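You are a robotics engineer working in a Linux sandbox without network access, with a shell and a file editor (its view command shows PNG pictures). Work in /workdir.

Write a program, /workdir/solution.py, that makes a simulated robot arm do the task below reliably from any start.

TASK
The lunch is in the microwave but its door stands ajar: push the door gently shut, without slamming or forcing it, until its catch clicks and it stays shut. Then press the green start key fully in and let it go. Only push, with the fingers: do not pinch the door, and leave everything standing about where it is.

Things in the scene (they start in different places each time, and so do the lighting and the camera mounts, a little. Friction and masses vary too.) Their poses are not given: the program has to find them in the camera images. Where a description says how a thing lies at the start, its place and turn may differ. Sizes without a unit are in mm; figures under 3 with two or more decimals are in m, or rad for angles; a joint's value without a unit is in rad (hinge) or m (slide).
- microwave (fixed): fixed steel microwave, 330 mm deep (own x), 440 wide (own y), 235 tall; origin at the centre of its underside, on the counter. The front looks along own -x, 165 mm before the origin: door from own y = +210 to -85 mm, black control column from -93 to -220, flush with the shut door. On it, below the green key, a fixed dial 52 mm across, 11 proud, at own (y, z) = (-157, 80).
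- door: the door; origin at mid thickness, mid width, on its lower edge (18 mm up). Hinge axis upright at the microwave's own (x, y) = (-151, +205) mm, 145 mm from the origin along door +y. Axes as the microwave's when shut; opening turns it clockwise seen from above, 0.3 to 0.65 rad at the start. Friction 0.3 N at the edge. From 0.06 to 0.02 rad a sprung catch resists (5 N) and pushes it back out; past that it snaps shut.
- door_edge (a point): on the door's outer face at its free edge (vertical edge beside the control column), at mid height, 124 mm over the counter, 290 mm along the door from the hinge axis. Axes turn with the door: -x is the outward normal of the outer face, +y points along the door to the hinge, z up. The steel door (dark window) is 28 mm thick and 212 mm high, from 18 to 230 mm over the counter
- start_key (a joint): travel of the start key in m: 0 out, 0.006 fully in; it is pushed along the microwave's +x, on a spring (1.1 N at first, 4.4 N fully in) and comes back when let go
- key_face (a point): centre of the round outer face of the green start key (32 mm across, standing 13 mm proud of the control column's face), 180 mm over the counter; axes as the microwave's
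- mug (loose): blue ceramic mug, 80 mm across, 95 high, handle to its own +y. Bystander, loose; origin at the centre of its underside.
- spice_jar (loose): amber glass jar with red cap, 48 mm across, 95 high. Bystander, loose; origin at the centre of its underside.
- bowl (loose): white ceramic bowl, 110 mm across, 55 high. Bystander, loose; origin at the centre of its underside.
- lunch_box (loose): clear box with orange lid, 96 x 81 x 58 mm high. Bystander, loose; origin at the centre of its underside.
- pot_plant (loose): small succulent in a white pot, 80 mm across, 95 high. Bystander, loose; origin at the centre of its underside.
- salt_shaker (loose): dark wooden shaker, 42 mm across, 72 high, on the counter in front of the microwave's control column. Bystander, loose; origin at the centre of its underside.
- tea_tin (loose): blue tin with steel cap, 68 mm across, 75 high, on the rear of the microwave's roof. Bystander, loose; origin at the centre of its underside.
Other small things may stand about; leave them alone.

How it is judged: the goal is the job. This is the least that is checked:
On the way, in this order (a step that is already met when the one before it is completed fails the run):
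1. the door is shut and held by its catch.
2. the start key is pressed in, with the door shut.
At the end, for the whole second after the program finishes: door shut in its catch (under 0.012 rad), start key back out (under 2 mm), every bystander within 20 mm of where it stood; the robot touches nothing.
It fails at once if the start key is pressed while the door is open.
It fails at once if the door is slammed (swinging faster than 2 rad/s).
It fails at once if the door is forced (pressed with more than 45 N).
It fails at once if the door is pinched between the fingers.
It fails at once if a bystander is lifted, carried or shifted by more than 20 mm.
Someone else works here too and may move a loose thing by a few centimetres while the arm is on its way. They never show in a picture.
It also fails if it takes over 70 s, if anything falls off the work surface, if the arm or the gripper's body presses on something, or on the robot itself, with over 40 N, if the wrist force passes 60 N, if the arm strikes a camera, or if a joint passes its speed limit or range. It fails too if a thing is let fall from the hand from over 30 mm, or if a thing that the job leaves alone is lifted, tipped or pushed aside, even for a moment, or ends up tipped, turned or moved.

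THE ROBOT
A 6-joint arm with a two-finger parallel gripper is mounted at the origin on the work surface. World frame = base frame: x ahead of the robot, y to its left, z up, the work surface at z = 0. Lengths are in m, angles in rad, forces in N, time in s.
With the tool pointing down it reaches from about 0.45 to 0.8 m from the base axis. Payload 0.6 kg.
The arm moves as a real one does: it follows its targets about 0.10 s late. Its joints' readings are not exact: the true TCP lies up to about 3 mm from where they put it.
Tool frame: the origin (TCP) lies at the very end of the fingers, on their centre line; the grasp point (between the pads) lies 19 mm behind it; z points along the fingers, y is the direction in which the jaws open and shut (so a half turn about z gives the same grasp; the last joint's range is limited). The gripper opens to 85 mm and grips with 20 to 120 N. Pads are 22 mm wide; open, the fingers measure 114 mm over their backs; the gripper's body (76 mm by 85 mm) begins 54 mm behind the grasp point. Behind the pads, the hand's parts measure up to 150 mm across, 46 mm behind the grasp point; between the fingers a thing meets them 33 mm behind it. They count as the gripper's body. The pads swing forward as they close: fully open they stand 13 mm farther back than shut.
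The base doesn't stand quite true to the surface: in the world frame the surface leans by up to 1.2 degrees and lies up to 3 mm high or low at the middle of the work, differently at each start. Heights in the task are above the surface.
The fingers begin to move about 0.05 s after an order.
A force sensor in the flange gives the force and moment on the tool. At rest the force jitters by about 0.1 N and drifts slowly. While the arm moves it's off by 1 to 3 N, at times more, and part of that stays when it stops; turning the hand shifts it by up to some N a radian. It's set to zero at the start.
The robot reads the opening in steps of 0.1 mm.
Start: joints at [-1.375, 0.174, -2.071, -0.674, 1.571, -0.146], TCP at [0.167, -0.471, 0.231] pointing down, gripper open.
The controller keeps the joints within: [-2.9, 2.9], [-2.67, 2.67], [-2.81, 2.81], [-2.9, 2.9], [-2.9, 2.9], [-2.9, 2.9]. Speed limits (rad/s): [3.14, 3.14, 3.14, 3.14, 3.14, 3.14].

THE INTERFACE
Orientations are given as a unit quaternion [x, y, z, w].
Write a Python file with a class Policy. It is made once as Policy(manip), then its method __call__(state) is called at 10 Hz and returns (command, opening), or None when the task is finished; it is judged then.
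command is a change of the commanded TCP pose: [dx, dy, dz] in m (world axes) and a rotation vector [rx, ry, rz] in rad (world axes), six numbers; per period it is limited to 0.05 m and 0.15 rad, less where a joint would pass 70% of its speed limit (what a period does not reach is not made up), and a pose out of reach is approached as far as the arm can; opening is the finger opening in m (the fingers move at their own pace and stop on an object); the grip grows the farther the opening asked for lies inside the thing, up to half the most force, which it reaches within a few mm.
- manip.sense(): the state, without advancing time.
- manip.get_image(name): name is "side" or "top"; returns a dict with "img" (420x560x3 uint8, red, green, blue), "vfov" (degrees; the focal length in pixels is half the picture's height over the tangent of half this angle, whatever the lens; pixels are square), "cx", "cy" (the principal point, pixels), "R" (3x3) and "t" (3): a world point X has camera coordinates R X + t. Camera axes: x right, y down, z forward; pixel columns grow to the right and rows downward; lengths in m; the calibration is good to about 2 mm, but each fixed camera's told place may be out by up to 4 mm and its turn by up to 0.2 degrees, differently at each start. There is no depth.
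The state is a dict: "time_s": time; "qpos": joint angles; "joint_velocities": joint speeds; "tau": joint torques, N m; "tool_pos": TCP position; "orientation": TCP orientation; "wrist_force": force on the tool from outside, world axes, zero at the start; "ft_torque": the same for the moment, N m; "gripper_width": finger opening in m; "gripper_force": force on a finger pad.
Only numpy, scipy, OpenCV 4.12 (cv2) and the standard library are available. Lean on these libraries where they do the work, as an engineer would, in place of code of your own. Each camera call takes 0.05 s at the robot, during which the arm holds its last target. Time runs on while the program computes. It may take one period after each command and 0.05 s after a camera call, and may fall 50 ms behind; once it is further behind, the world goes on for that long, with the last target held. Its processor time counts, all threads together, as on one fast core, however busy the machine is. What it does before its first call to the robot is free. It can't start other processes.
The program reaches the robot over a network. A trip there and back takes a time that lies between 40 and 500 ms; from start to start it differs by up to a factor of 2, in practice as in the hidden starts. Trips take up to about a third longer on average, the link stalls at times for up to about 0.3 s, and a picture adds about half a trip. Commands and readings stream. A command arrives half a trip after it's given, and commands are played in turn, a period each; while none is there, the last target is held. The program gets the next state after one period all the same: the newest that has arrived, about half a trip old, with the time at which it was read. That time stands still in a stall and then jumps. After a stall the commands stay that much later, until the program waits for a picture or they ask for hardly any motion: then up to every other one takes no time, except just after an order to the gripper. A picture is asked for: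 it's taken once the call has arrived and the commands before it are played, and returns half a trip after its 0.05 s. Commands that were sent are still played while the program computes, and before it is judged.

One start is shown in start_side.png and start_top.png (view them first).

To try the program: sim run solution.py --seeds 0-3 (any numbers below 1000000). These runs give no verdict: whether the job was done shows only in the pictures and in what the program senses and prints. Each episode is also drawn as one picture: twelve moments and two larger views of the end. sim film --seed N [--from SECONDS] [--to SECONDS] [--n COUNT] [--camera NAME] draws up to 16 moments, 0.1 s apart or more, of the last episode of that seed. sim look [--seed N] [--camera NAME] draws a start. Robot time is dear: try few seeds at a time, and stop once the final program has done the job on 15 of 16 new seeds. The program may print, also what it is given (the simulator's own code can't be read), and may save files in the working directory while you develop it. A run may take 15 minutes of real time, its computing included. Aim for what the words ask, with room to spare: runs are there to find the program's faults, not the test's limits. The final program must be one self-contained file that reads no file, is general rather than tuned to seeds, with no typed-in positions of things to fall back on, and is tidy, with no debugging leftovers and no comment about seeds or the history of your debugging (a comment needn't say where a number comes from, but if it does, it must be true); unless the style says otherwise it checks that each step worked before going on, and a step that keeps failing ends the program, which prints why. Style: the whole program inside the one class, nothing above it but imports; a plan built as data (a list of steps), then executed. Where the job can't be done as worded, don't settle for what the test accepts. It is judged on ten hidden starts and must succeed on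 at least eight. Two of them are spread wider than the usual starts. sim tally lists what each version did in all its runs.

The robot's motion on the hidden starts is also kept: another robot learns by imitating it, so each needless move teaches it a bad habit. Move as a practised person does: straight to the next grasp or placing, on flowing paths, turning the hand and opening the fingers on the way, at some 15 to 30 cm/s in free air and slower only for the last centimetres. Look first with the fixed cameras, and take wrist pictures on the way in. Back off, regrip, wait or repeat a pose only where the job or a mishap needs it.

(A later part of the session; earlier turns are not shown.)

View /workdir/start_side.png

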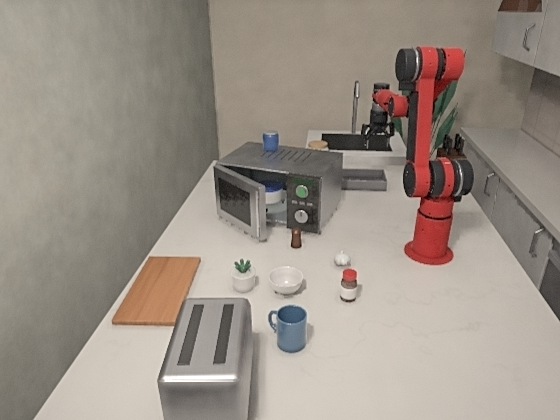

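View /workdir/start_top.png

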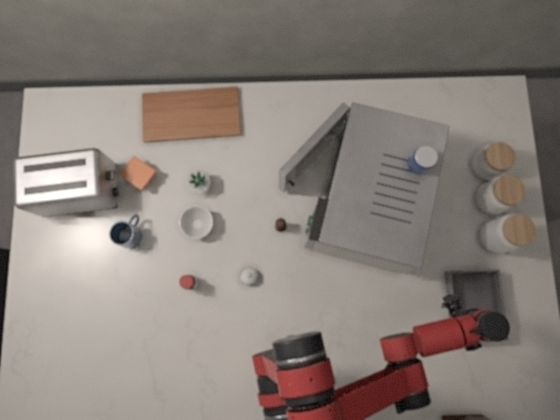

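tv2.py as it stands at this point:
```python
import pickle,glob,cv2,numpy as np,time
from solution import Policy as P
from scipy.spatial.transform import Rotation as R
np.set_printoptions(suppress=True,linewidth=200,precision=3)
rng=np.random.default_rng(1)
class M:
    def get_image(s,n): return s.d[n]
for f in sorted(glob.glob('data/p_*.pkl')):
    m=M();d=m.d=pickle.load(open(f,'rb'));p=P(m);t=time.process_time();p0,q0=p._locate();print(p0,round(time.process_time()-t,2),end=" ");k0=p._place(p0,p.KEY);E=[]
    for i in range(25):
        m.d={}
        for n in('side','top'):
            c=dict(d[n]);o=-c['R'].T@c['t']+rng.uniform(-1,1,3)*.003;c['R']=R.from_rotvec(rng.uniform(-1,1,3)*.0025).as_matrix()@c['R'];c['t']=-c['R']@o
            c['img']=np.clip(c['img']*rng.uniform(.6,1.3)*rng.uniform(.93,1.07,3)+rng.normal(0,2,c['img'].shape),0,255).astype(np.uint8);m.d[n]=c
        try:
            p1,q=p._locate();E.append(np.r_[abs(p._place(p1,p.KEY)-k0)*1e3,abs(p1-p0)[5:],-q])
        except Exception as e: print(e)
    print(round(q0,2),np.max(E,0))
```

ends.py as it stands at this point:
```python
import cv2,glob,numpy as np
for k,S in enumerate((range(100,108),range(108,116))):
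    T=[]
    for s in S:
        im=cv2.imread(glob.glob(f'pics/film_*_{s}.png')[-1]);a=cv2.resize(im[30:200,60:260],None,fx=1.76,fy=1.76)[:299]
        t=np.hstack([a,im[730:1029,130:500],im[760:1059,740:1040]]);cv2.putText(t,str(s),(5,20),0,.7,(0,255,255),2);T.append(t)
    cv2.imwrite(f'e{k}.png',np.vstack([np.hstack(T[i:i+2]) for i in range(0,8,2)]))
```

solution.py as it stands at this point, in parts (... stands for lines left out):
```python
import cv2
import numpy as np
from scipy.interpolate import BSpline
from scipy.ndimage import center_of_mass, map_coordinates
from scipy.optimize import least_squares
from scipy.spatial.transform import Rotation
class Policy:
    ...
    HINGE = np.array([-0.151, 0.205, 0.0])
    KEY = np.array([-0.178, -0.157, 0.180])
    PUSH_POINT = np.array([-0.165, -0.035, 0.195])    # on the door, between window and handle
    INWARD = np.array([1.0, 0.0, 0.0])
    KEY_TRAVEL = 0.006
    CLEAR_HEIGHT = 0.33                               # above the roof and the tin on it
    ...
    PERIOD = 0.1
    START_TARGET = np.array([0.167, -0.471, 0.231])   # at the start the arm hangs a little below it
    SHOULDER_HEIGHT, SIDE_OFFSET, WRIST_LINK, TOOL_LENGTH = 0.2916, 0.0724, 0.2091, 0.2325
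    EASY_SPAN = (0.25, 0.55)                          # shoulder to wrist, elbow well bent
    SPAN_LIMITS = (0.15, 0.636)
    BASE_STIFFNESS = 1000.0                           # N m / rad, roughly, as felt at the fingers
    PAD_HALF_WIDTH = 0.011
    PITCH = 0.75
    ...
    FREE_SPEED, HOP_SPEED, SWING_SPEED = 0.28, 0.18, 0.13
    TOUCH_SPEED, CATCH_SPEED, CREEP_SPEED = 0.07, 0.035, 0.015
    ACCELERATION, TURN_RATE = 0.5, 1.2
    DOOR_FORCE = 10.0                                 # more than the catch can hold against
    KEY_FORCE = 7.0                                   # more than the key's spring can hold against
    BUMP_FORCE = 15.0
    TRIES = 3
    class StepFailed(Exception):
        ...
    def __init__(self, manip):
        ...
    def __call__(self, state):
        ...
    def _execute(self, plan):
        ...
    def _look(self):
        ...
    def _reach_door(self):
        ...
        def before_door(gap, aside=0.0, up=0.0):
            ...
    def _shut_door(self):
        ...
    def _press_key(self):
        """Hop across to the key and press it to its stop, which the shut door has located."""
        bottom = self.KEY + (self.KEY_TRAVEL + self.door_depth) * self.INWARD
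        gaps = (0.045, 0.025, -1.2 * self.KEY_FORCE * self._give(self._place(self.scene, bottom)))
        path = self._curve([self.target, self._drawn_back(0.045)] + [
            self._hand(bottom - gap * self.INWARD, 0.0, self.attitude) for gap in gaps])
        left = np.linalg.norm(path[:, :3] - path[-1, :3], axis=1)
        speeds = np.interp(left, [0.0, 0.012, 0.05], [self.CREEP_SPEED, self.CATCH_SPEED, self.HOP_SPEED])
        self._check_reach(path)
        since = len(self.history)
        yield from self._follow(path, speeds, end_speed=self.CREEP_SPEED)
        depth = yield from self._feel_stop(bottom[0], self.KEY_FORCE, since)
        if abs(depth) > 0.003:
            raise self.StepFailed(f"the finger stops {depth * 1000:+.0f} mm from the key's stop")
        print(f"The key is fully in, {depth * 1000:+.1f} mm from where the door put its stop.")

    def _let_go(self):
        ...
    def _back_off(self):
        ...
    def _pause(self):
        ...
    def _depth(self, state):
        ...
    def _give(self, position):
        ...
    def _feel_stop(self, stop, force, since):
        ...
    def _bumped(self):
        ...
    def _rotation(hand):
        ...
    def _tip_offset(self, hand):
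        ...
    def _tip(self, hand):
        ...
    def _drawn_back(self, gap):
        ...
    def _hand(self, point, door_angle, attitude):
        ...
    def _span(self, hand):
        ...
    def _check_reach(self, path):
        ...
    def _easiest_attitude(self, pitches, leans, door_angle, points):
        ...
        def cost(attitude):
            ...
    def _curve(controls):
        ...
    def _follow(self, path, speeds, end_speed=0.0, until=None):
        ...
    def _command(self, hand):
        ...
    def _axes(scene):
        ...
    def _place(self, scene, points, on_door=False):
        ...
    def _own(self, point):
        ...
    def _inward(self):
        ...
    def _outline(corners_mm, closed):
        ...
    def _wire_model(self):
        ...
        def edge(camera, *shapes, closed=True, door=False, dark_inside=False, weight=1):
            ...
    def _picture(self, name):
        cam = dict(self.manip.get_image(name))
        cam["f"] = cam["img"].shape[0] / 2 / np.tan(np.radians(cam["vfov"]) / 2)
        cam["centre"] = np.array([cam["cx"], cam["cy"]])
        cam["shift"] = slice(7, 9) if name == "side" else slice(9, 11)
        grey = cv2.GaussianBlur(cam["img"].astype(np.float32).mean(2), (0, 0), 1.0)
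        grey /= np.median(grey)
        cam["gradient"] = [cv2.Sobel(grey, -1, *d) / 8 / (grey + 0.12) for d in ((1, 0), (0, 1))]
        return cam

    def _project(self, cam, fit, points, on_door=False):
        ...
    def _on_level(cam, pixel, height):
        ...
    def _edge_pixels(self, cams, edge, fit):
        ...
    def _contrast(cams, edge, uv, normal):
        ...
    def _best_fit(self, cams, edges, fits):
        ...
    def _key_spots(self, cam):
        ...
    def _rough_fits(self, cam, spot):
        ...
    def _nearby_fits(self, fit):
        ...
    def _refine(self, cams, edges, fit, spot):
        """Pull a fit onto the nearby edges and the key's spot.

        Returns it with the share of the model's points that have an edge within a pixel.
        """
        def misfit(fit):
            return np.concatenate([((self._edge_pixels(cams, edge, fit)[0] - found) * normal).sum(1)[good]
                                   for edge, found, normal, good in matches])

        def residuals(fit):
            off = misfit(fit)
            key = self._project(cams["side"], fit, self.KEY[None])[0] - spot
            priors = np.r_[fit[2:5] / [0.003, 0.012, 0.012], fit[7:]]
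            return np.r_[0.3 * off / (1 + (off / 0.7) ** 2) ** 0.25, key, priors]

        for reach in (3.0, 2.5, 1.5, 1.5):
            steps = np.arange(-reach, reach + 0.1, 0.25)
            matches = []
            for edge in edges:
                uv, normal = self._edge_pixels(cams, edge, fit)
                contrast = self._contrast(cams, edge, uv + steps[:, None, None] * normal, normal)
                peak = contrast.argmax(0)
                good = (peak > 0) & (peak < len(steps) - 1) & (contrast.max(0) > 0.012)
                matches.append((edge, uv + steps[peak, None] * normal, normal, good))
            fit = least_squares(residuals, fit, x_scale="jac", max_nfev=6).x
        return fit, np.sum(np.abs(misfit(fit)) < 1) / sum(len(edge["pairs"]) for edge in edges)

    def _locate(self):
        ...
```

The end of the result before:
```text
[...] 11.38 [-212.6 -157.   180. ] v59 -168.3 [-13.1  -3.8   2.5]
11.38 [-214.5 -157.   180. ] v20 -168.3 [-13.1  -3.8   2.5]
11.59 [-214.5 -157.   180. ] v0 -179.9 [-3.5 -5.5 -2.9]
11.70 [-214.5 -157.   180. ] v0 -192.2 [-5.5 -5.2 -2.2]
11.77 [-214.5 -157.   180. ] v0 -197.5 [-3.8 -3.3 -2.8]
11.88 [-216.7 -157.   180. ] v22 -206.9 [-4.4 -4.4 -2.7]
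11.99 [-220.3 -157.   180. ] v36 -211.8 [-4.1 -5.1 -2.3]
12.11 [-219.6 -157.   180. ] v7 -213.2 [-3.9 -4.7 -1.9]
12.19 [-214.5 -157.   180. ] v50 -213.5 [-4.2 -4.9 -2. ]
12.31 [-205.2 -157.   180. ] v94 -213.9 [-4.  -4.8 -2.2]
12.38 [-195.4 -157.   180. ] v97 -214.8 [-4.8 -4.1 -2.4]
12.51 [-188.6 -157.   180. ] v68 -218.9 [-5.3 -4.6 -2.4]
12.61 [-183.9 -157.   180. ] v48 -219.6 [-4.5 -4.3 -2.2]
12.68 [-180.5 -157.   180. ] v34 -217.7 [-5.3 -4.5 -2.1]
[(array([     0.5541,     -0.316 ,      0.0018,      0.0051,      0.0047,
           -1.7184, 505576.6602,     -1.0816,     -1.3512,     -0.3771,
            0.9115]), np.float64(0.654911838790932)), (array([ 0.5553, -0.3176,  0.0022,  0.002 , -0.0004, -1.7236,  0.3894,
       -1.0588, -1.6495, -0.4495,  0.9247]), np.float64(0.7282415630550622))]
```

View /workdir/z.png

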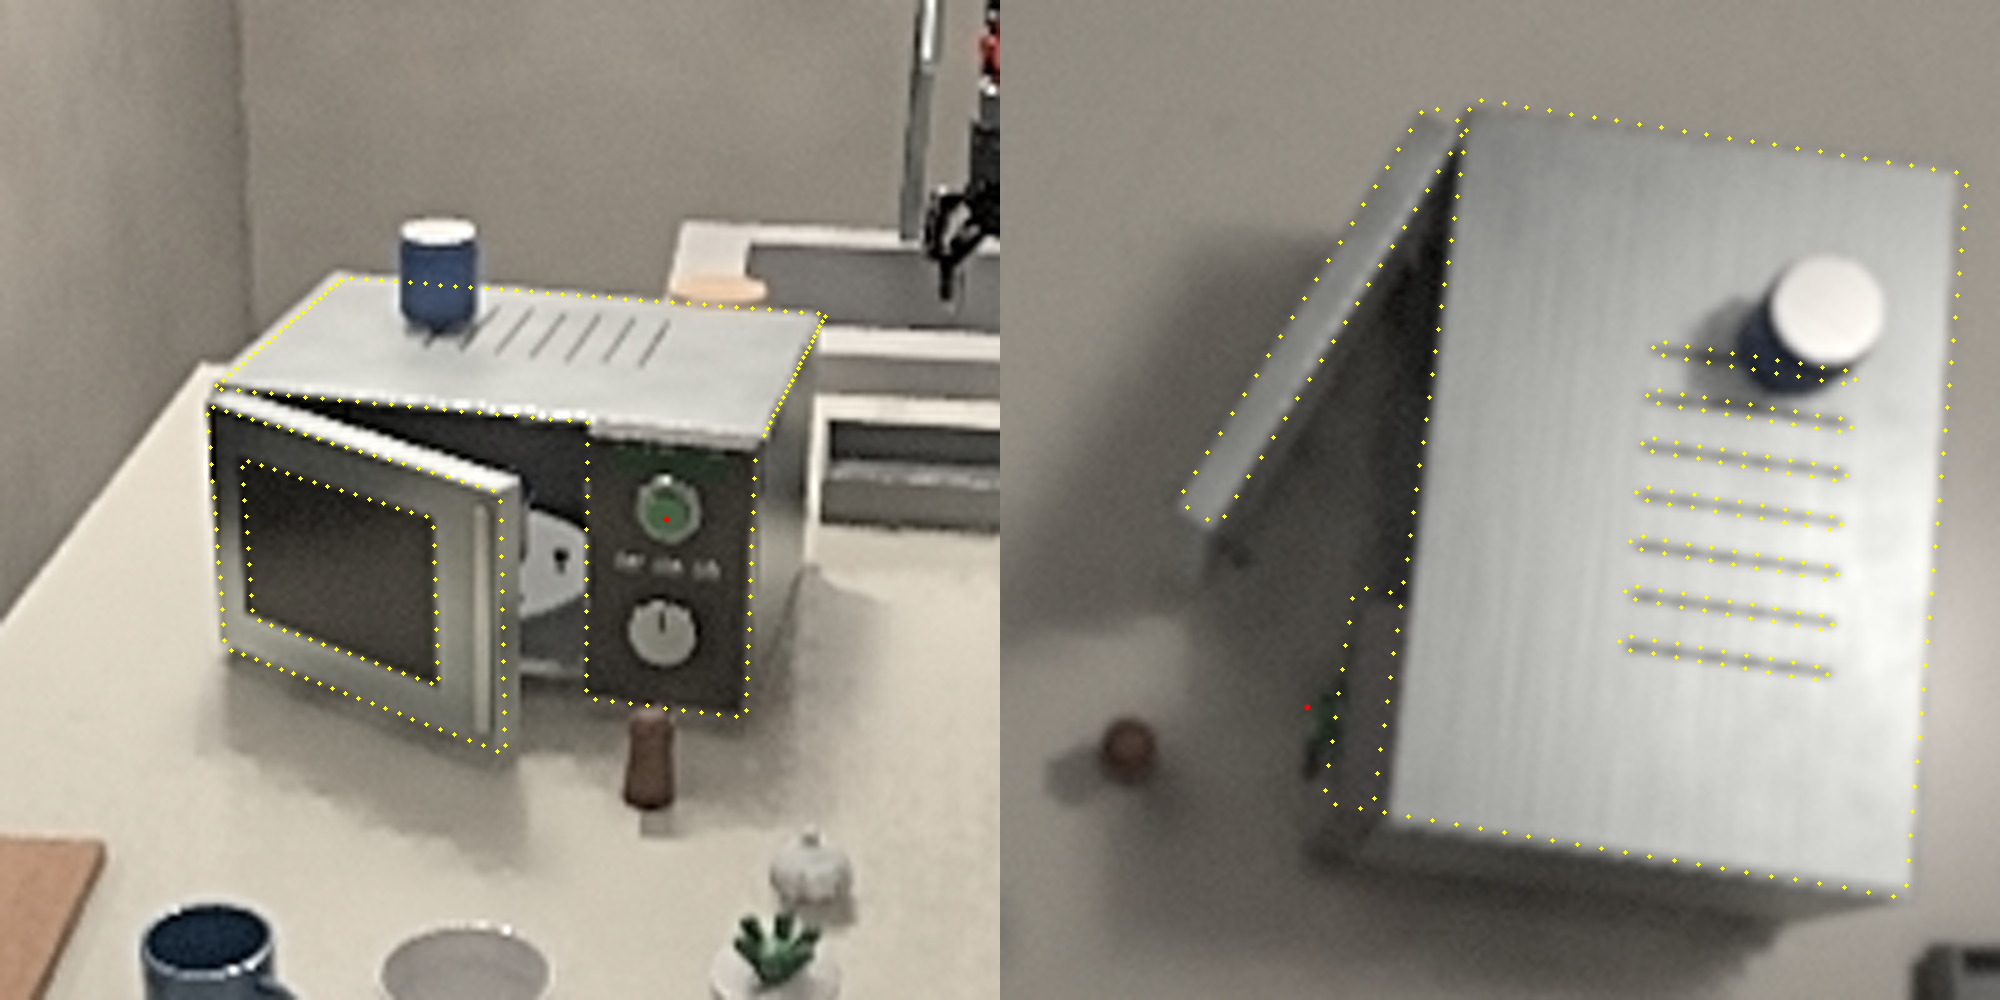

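```bash
cd /workdir; cp solution.py v9.py; python3 - <<'E'
s=open('solution.py').read()
s=s.replace('''        cam["gradient"] = [cv2.Sobel(grey, -1, *d) / 8 / (grey + 0.12) for d in ((1, 0), (0, 1))]''','''        light = cv2.GaussianBlur(grey, (0, 0), 5.0) + 0.12
        cam["gradient"] = [cv2.Sobel(grey, -1, *d) / 8 / light for d in ((1, 0), (0, 1))]''')
s=s.replace("fit[2:5] / [0.003, 0.012, 0.012], fit[7:]]","fit[2:5] / [0.003, 0.012, 0.012], fit[6] - door_angle, fit[7:]]")
s=s.replace("        for reach in (3.0","        door_angle = fit[6]\n        for reach in (3.0")
s=s.replace("if abs(depth) > 0.003:","if not -0.003 < depth < 0.005:               # a finger beside the key goes 7 mm deeper")
open('solution.py','w').write(s)
E
cat > tv6.py <<'E'
import pickle,glob,numpy as np,v9,solution
np.set_printoptions(suppress=True,precision=1,linewidth=200)
class M:
    def get_image(s,n): return d[n]
for f in sorted(glob.glob('data/r_*')):
    d=pickle.load(open(f,'rb'));o=[]
    for P in(v9.Policy,solution.Policy):
        p=P(M());p.scene,q=p._locate();S=[s for s,c in d['log']]
        tips=np.array([p._own(s['tool_pos']) for s in S]);D=np.array([p._depth(s) for s in S]);fr=(tips[:,2]<.21)&(tips[:,1]>-.2)
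        o.append((q,(D[fr&(tips[:,1]>-.05)].max()+.165)*1e3,(D[fr&(tips[:,1]<-.14)].max()+.172)*1e3,p._place(p.scene,p.KEY),p.scene[5:]))
    print(f,np.array([o[0][1:3],o[1][1:3]]).ravel(),round(o[0][0],2),round(o[1][0],2),(o[1][3]-o[0][3])*1e3,(o[1][4]-o[0][4])*1e3)
E
python3 tv6.py; OMP_NUM_THREADS=1 python3 tv2.py
```

```text
data/r_0.5507.pkl [-4.1 -4.2 -4.1 -4.4] 0.78 0.79 [-0.3 -0.2  0. ] [2.3 0.5]
data/r_0.5553.pkl [0.5 3.9 0.9 4. ] 0.73 0.72 [-0.2  0.1  0.2] [2.2 0.4]
data/r_0.5606.pkl [-3.1 -3.3 -3.1 -3.4] 0.77 0.79 [-0.  -0.1 -0. ] [0.3 2.4]
data/r_0.5806.pkl [0.2 0.2 0.4 0.4] 0.75 0.74 [0.2 0.2 0. ] [-0.4 -0.1]
data/r_0.5977.pkl [2.4 2.6 2.3 2.3] 0.75 0.77 [-0.2 -0.2  0. ] [1.8 1.2]
data/r_0.6024.pkl [6.7 7.  6.8 7.1] 0.7 0.72 [0.1 0.1 0.1] [-0.   1.1]
data/r_0.6162.pkl [-1.3 -0.9 -0.9 -0.6] 0.68 0.72 [0.2 0.3 0.4] [ 0.  -1.2]
[ 0.603 -0.272 -0.001  0.004  0.012 -1.519  0.519] 0.42 0.72 [ 3.349  5.455  2.334  0.008  0.005 -0.677]
[ 0.581 -0.32  -0.002  0.006  0.005 -1.891  0.49 ] 0.43 0.74 [ 3.41   4.879  2.052  0.005  0.007 -0.684]
[ 0.598 -0.245 -0.003  0.006  0.    -1.862  0.528] 0.43 0.77 [ 4.65   6.196  2.466  0.005  0.002 -0.705]
[ 0.631 -0.304 -0.002 -0.002  0.007 -1.866  0.632] 0.44 0.74 [ 3.781  6.425  1.891  0.006  0.003 -0.709]
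[ 0.561 -0.239 -0.     0.001 -0.004 -1.664  0.521] 0.45 0.79 [ 3.452  5.415  1.789  0.003  0.004 -0.753]
[ 0.617 -0.17  -0.002  0.009  0.004 -1.788  0.417] 0.44 0.72 [ 4.726  5.143  1.99   0.011  0.007 -0.68 ]
[ 0.551 -0.224  0.     0.002  0.008 -1.746  0.493] 0.43 0.79 [ 3.942  4.918  2.499  0.004  0.004 -0.774]
[ 0.574 -0.318 -0.002  0.006  0.004 -1.809  0.377] 0.43 0.77 [ 3.116  4.956  1.857  0.005  0.006 -0.73 ]
[ 0.584 -0.222  0.    -0.002  0.01  -1.582  0.458] 0.44 0.82 [ 3.982  6.098  2.646  0.004  0.006 -0.792]
[ 0.645 -0.275 -0.003 -0.001  0.007 -1.591  0.377] 0.42 0.76 [ 4.581  4.128  2.101  0.008  0.008 -0.655]
[ 0.631 -0.316 -0.003  0.006  0.011 -1.837  0.363] 0.43 0.78 [ 5.096  6.435  2.005  0.014  0.014 -0.751]
[ 0.573 -0.173 -0.002 -0.002  0.001 -1.89   0.447] 0.42 0.83 [ 3.491  5.094  3.173  0.005  0.003 -0.808]
```

```bash
cd /workdir; (sim run solution.py --seeds 110; sim run solution.py --seeds 200-207) | grep -vE "drawn|printed"
```

```text
seed 110: ran (13.25 s, 0.37 s of it while the program computed)
  peaks (forces smoothed over 0.04 s; joint_speed as a share of its limit): {'wrist_N': 19.34, 'joint_speed': 0.34}
    The door is seated in its catch, +0.8 mm from where it was expected.
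    The key is fully in, +3.0 mm from where the door put its stop.
    The key is let go and the hand is clear.
1 run
seed 200: ran (12.12 s, 0.38 s of it while the program computed)
  peaks (forces smoothed over 0.04 s; joint_speed as a share of its limit): {'wrist_N': 14.75, 'joint_speed': 0.35}
    The door is seated in its catch, -5.5 mm from where it was expected.
    The key is fully in, +0.3 mm from where the door put its stop.
    The key is let go and the hand is clear.
seed 201: ran (13.15 s, 0.38 s of it while the program computed)
  peaks (forces smoothed over 0.04 s; joint_speed as a share of its limit): {'wrist_N': 16.47, 'joint_speed': 0.35}
    The door is seated in its catch, +2.4 mm from where it was expected.
    The key is fully in, +0.9 mm from where the door put its stop.
    The key is let go and the hand is clear.
seed 202: ran (12.27 s, 0.4 s of it while the program computed)
  peaks (forces smoothed over 0.04 s; joint_speed as a share of its limit): {'wrist_N': 16.52, 'joint_speed': 0.35}
    The door is seated in its catch, -0.9 mm from where it was expected.
    The key is fully in, -0.2 mm from where the door put its stop.
    The key is let go and the hand is clear.
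seed 203: ran (13.06 s, 0.38 s of it while the program computed)
  peaks (forces smoothed over 0.04 s; joint_speed as a share of its limit): {'wrist_N': 13.64, 'joint_speed': 0.35}
    The door is seated in its catch, +1.9 mm from where it was expected.
    The key is fully in, -0.5 mm from where the door put its stop.
    The key is let go and the hand is clear.
seed 204: ran (13.0 s, 0.38 s of it while the program computed)
  peaks (forces smoothed over 0.04 s; joint_speed as a share of its limit): {'wrist_N': 14.61, 'joint_speed': 0.35}
    The door is seated in its catch, -3.0 mm from where it was expected.
    The key is fully in, -0.3 mm from where the door put its stop.
    The key is let go and the hand is clear.
seed 205: ran (13.65 s, 0.42 s of it while the program computed)
  peaks (forces smoothed over 0.04 s; joint_speed as a share of its limit): {'wrist_N': 14.76, 'joint_speed': 0.37}
    The door is seated in its catch, +2.3 mm from where it was expected.
    The key is fully in, +0.2 mm from where the door put its stop.
    The key is let go and the hand is clear.
seed 206: ran (12.78 s, 0.38 s of it while the program computed)
  peaks (forces smoothed over 0.04 s; joint_speed as a share of its limit): {'wrist_N': 12.96, 'joint_speed': 0.34}
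    The door is seated in its catch, -1.1 mm from where it was expected.
    The key is fully in, -0.2 mm from where the door put its stop.
    The key is let go and the hand is clear.
seed 207: ran (13.1 s, 0.39 s of it while the program computed)
  peaks (forces smoothed over 0.04 s; joint_speed as a share of its limit): {'wrist_N': 24.46, 'joint_speed': 0.35}
    The door is seated in its catch, -0.2 mm from where it was expected.
    The key is fully in, -0.2 mm from where the door put its stop.
    The key is let go and the hand is clear.
8 run
```

```bash
cd /workdir; sim run solution.py --seeds 208-215 | grep -vE "drawn|printed"; sed -i 's/range(100,108),range(108,116)/range(200,208),range(208,216)/' ends.py; python3 ends.py; python3 -c "
import cv2,numpy as np;cv2.imwrite('z.png',cv2.resize(np.vstack([cv2.imread('e0.png'),cv2.imread('e1.png')]),None,fx=.85,fy=.85,interpolation=cv2.INTER_AREA))"; sim tally | tail -3; sed -n '/------ frames/,$p' solution.py
```

View /workdir/z.png

```text
seed 208: ran (12.89 s, 0.41 s of it while the program computed)
  peaks (forces smoothed over 0.04 s; joint_speed as a share of its limit): {'wrist_N': 24.87, 'joint_speed': 0.35}
    The door is seated in its catch, -0.8 mm from where it was expected.
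    The key is fully in, +1.5 mm from where the door put its stop.
    The key is let go and the hand is clear.
seed 209: ran (12.44 s, 0.41 s of it while the program computed)
  peaks (forces smoothed over 0.04 s; joint_speed as a share of its limit): {'wrist_N': 15.5, 'joint_speed': 0.35}
    The door is seated in its catch, -5.9 mm from where it was expected.
    The key is fully in, +0.1 mm from where the door put its stop.
    The key is let go and the hand is clear.
seed 210: ran (11.97 s, 0.4 s of it while the program computed)
  peaks (forces smoothed over 0.04 s; joint_speed as a share of its limit): {'wrist_N': 19.61, 'joint_speed': 0.35}
    The door is seated in its catch, -7.6 mm from where it was expected.
    The key is fully in, -0.1 mm from where the door put its stop.
    The key is let go and the hand is clear.
seed 211: ran (12.24 s, 0.38 s of it while the program computed)
  peaks (forces smoothed over 0.04 s; joint_speed as a share of its limit): {'wrist_N': 21.06, 'joint_speed': 0.35}
    The door is seated in its catch, -1.8 mm from where it was expected.
    The key is fully in, +0.6 mm from where the door put its stop.
    The key is let go and the hand is clear.
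seed 212: ran (11.68 s, 0.36 s of it while the program computed)
  peaks (forces smoothed over 0.04 s; joint_speed as a share of its limit): {'wrist_N': 17.33, 'joint_speed': 0.33}
    The door is seated in its catch, -2.6 mm from where it was expected.
    The key is fully in, +0.8 mm from where the door put its stop.
    The key is let go and the hand is clear.
seed 213: ran (13.25 s, 0.41 s of it while the program computed)
  peaks (forces smoothed over 0.04 s; joint_speed as a share of its limit): {'wrist_N': 12.25, 'joint_speed': 0.34}
    The door is seated in its catch, +1.0 mm from where it was expected.
    The key is fully in, -0.0 mm from where the door put its stop.
    The key is let go and the hand is clear.
seed 214: ran (13.19 s, 0.36 s of it while the program computed)
  peaks (forces smoothed over 0.04 s; joint_speed as a share of its limit): {'wrist_N': 24.0, 'joint_speed': 0.37}
    The door is seated in its catch, +0.3 mm from where it was expected.
    The key is fully in, +0.9 mm from where the door put its stop.
    The key is let go and the hand is clear.
seed 215: ran (12.4 s, 0.37 s of it while the program computed)
  peaks (forces smoothed over 0.04 s; joint_speed as a share of its limit): {'wrist_N': 23.43, 'joint_speed': 0.36}
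    The door is seated in its catch, +1.9 mm from where it was expected.
    The key is fully in, +0.6 mm from where the door put its stop.
    The key is let go and the hand is clear.
8 run
version 9, solution.py: 16 runs, on seeds 100-115; peak wrist force 30 N, highest fall 0 mm, largest shift of a thing to be left alone 0 mm
version 10, dev.py: 1 runs, on seeds 110; peak wrist force 20 N, highest fall 0 mm, largest shift of a thing to be left alone 0 mm
version 11, solution.py as it stands: 17 runs, on seeds 110,200-215; peak wrist force 25 N, highest fall 0 mm, largest shift of a thing to be left alone 0 mm
    # ---------------------------------------------------------------- frames

    @staticmethod
    def _axes(scene):
        return Rotation.from_euler("zxy", scene[..., [5, 3, 4]]).as_matrix()

    def _place(self, scene, points, on_door=False):
        """World positions of points of the microwave or its door, for one scene pose or many."""
        if on_door:
            swing = Rotation.from_rotvec(scene[..., 6:7] * [0, 0, -1]).as_matrix()
            points = (points - self.HINGE) @ swing.mT + self.HINGE
        origin = scene[:3] if scene.ndim == 1 else scene[:, None, :3]
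        return points @ self._axes(scene).mT + origin

    def _own(self, point):
        return (point - self.scene[:3]) @ self._axes(self.scene)

    def _inward(self):
        return self._axes(self.scene) @ self.INWARD

    # ---------------------------------------------------------------- vision

    @staticmethod
    def _outline(corners_mm, closed):
        """Points about 14 mm apart along a polyline, each paired with a point just ahead of it."""
        corners = np.array(corners_mm, float)
        pairs = []
        for a, b in zip(corners, np.roll(corners, -1, 0) if closed else corners[1:]):
            length = np.linalg.norm(b - a)
            count = max(1, round(length / 14))
            s = (np.arange(count)[:, None, None] + 0.5) * length / count + [[0], [1]]
            pairs.append(a + (b - a) * s / length)
        return np.concatenate(pairs) / 1000

    def _wire_model(self):
        """The edges to look for; the weight counts in the coarse search only."""
        def edge(camera, *shapes, closed=True, door=False, dark_inside=False, weight=1):
            return {"camera": camera, "door": door, "dark_inside": dark_inside, "weight": weight,
                    "pairs": np.concatenate([self._outline(shape, closed) for shape in shapes])}

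        roof = [(-137, -93, 235), (-137, 220, 235), (165, 220, 235), (165, -220, 235), (-137, -220, 235)]
        column_top = [(-137, -93, 235), (-137, -220, 235), (-165, -220, 235), (-165, -93, 235)]
        column_face = [(-165, -220, 235), (-165, -220, 14), (-165, -93, 14), (-165, -93, 235)]
        door_top = [(-165, 210, 230), (-165, -85, 230), (-137, -85, 230), (-137, 210, 230)]
        door_face = [(-165, 210, 230), (-165, -85, 230), (-165, -85, 18), (-165, 210, 18)]
        window = [(-165, 175, 193), (-165, -21, 193), (-165, -21, 55), (-165, 175, 55)]
        vents = [[(-10, y + 4, 235), (110, y + 4, 235), (110, y - 4, 235), (-10, y - 4, 235)]
                 for y in range(-100, 81, 30)]
        return [edge("top", roof, closed=False),
                edge("top", *vents, dark_inside=True),
                edge("top", column_top, dark_inside=True, weight=2),
                edge("side", roof, closed=False),
                edge("side", column_face, closed=False),
                edge("top", door_top, door=True, weight=3),
                edge("side", door_face, door=True),
                edge("side", window, door=True, dark_inside=True, weight=2)]

    def _picture(self, name):
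        cam = dict(self.manip.get_image(name))
        cam["f"] = cam["img"].shape[0] / 2 / np.tan(np.radians(cam["vfov"]) / 2)
        cam["centre"] = np.array([cam["cx"], cam["cy"]])
        cam["shift"] = slice(7, 9) if name == "side" else slice(9, 11)
        grey = cv2.GaussianBlur(cam["img"].astype(np.float32).mean(2), (0, 0), 1.0)
        grey /= np.median(grey)
        light = cv2.GaussianBlur(grey, (0, 0), 5.0) + 0.12
        cam["gradient"] = [cv2.Sobel(grey, -1, *d) / 8 / light for d in ((1, 0), (0, 1))]
        return cam

    def _project(self, cam, fit, points, on_door=False):
        """The pixels that show model points, for one fit or many."""
        local = self._place(fit, points, on_door) @ cam["R"].T + cam["t"]
        return local[..., :2] / local[..., 2:] * cam["f"] + cam["centre"] + fit[..., None, cam["shift"]]

    @staticmethod
    def _on_level(cam, pixel, height):
        """The world point at a given height that a pixel shows."""
        eye = -cam["R"].T @ cam["t"]
        ray = cam["R"].T @ np.append((pixel - cam["centre"]) / cam["f"], 1)
        return eye + ray * (height - eye[2]) / ray[2]

    def _edge_pixels(self, cams, edge, fit):
        """Pixel positions and unit normals along an edge."""
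        uv = self._project(cams[edge["camera"]], fit, edge["pairs"].reshape(-1, 3), edge["door"])
        along = uv[..., 1::2, :] - uv[..., ::2, :]
        return uv[..., ::2, :], along[..., ::-1] * [1, -1] / np.linalg.norm(along, axis=-1, keepdims=True)

    @staticmethod
    def _contrast(cams, edge, uv, normal):
        gx, gy = (map_coordinates(g, [uv[..., 1], uv[..., 0]], order=1)
                  for g in cams[edge["camera"]]["gradient"])
        across = gx * normal[..., 0] + gy * normal[..., 1]
        return across if edge["dark_inside"] else np.abs(across)

    def _best_fit(self, cams, edges, fits):
        """The fit whose edges lie on the most contrast."""
        score = 0
        for edge in edges:
            contrast = self._contrast(cams, edge, *self._edge_pixels(cams, edge, fits))
            score = score + edge["weight"] * (np.sign(contrast) * np.sqrt(np.abs(contrast))).sum(1)
        return fits[np.argmax(score)]

    def _key_spots(self, cam):
        """The three greenest key-sized spots that would be within reach at the key's height."""
        rgb = cam["img"] / np.median(cam["img"].reshape(-1, 3), axis=0)
        green = (rgb[..., 1] - (rgb[..., 0] + rgb[..., 2]) / 2).astype(np.float32)
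        blob = cv2.GaussianBlur(green, (0, 0), 2.2) - cv2.GaussianBlur(green, (0, 0), 4.5)
        rows, cols = np.nonzero((blob == cv2.dilate(blob, np.ones((9, 9)))) & (blob > 0.015))
        spots = []
        for _, row, col in sorted(zip(-blob[rows, cols], rows, cols)):
            patch = cv2.getRectSubPix(blob, (9, 9), (float(col), float(row)))
            spot = np.array([col, row]) - 4 + center_of_mass(np.maximum(patch - patch[4, 4] / 2, 0))[::-1]
            if np.hypot(*self._on_level(cam, spot, self.KEY[2])[:2]) < 0.85:
                spots.append(spot)
        return spots[:3]

    def _rough_fits(self, cam, spot):
        """Fits that put the key on a spot of the picture, its face towards the camera."""
        keys = [self._on_level(cam, spot, self.KEY[2] + error) for error in np.linspace(-0.018, 0.018, 13)]
        yaws = np.arctan2(cam["R"][2, 1], cam["R"][2, 0]) + np.arange(-0.9, 0.9, 0.02)
        arms = Rotation.from_euler("z", yaws[:, None]).apply(self.KEY)
        fits = np.zeros((len(keys), len(yaws), 11))
        fits[..., :2] = (np.array(keys)[:, None] - arms)[..., :2]
        fits[..., 5] = yaws
        return fits.reshape(-1, 11)

    def _nearby_fits(self, fit):
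        """Fits turned a little about the key, with the top picture shifted by a few pixels."""
        shifts = np.arange(-4.0, 4.1)
        turn, du, dv = (g.ravel() for g in np.meshgrid(np.linspace(-0.06, 0.06, 9), shifts, shifts))
        fits = np.tile(fit, (len(turn), 1))
        fits[:, [5, 9, 10]] += np.column_stack([turn, du, dv])
        fits[:, :3] += self._place(fit, self.KEY) - self._place(fits, self.KEY[None])[:, 0]
        return fits

    def _refine(self, cams, edges, fit, spot):
        """Pull a fit onto the nearby edges and the key's spot.

        Returns it with the share of the model's points that have an edge within a pixel.
        """
        def misfit(fit):
            return np.concatenate([((self._edge_pixels(cams, edge, fit)[0] - found) * normal).sum(1)[good]
                                   for edge, found, normal, good in matches])

        def residuals(fit):
            off = misfit(fit)
            key = self._project(cams["side"], fit, self.KEY[None])[0] - spot
            priors = np.r_[fit[2:5] / [0.003, 0.012, 0.012], fit[6] - door_angle, fit[7:]]
            return np.r_[0.3 * off / (1 + (off / 0.7) ** 2) ** 0.25, key, priors]

        door_angle = fit[6]
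        for reach in (3.0, 2.5, 1.5, 1.5):
            steps = np.arange(-reach, reach + 0.1, 0.25)
            matches = []
            for edge in edges:
                uv, normal = self._edge_pixels(cams, edge, fit)
                contrast = self._contrast(cams, edge, uv + steps[:, None, None] * normal, normal)
                peak = contrast.argmax(0)
                good = (peak > 0) & (peak < len(steps) - 1) & (contrast.max(0) > 0.012)
                matches.append((edge, uv + steps[peak, None] * normal, normal, good))
            fit = least_squares(residuals, fit, x_scale="jac", max_nfev=6).x
        return fit, np.sum(np.abs(misfit(fit)) < 1) / sum(len(edge["pairs"]) for edge in edges)

    def _locate(self):
        """Find the microwave and its door's angle; returns the scene pose and its edges' support."""
        cams = {name: self._picture(name) for name in ("side", "top")}
        edges = self._wire_model()
        body, door = [e for e in edges if not e["door"]], [e for e in edges if e["door"]]
        angles = np.arange(0.15, 0.9, 0.008)
        results = []
        for spot in self._key_spots(cams["side"]):
            fit = self._best_fit(cams, body, self._rough_fits(cams["side"], spot))
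            fit = self._best_fit(cams, body, self._nearby_fits(fit))
            swings = np.tile(self._refine(cams, body, fit, spot)[0], (len(angles), 1))
            swings[:, 6] = angles
            results.append(self._refine(cams, edges, self._best_fit(cams, door, swings), spot))
            if results[-1][1] > 0.6:
                break
        if not results:
            raise self.StepFailed("no green key is in sight")
        fit, support = max(results, key=lambda result: result[1])
        return fit[:7], support
```

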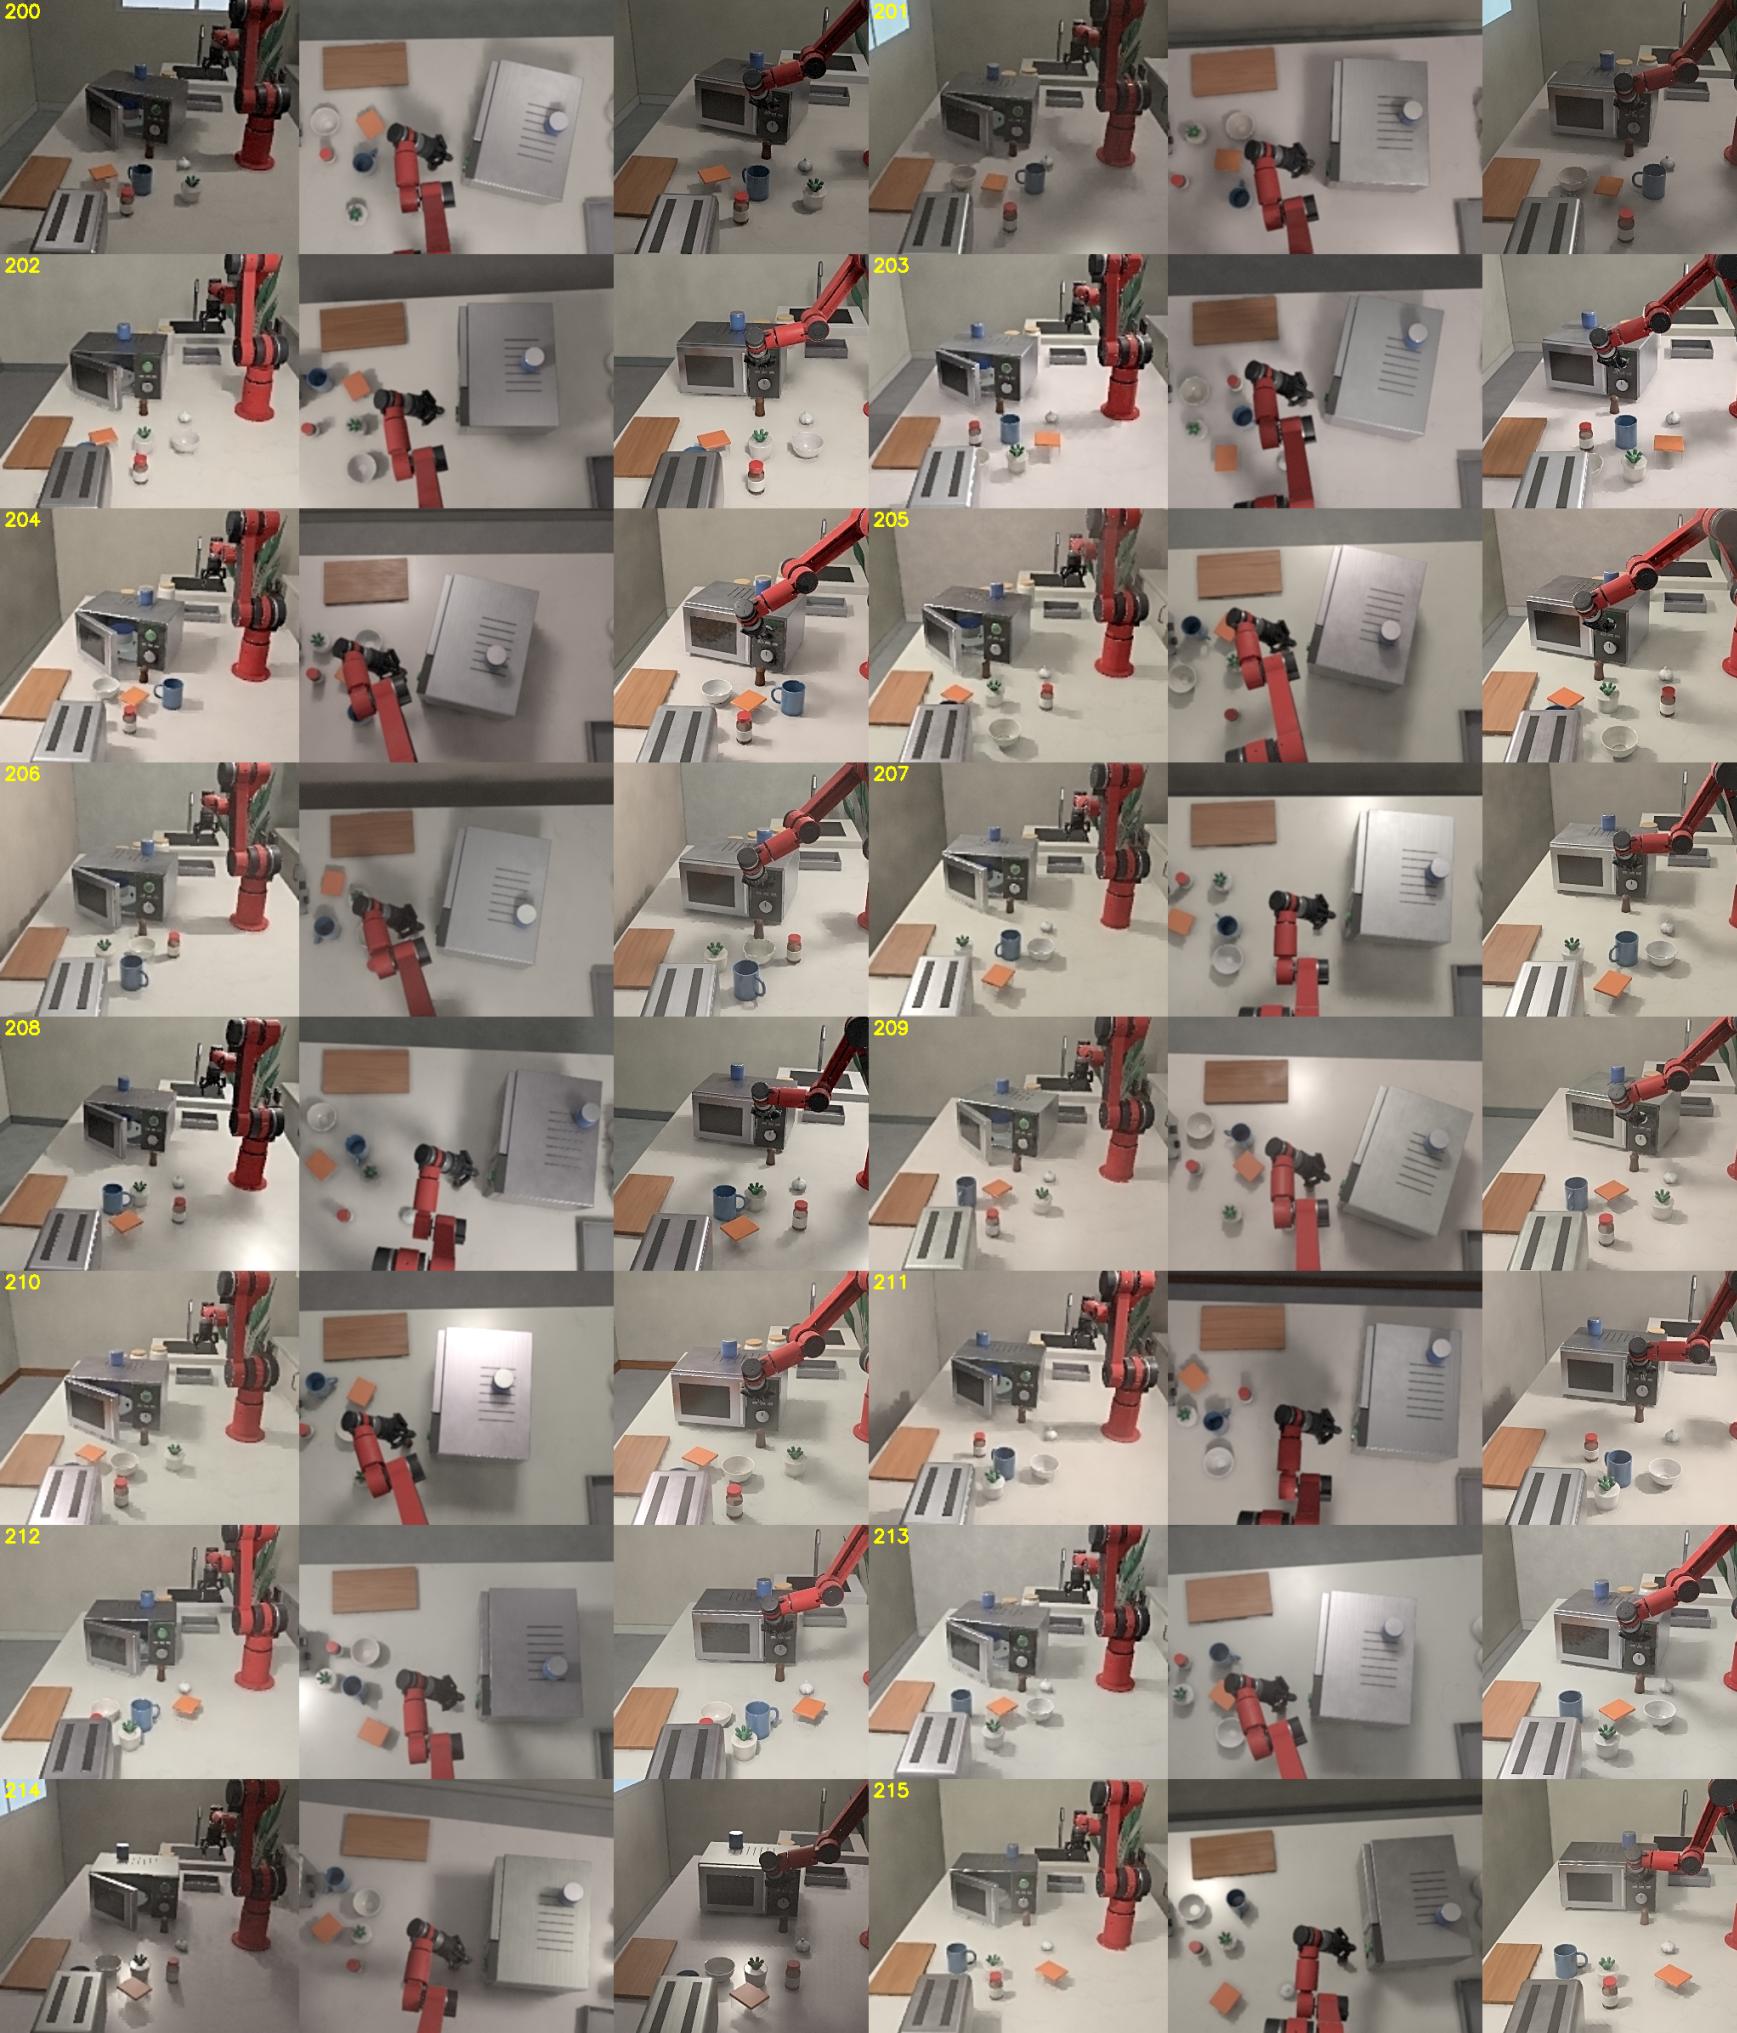

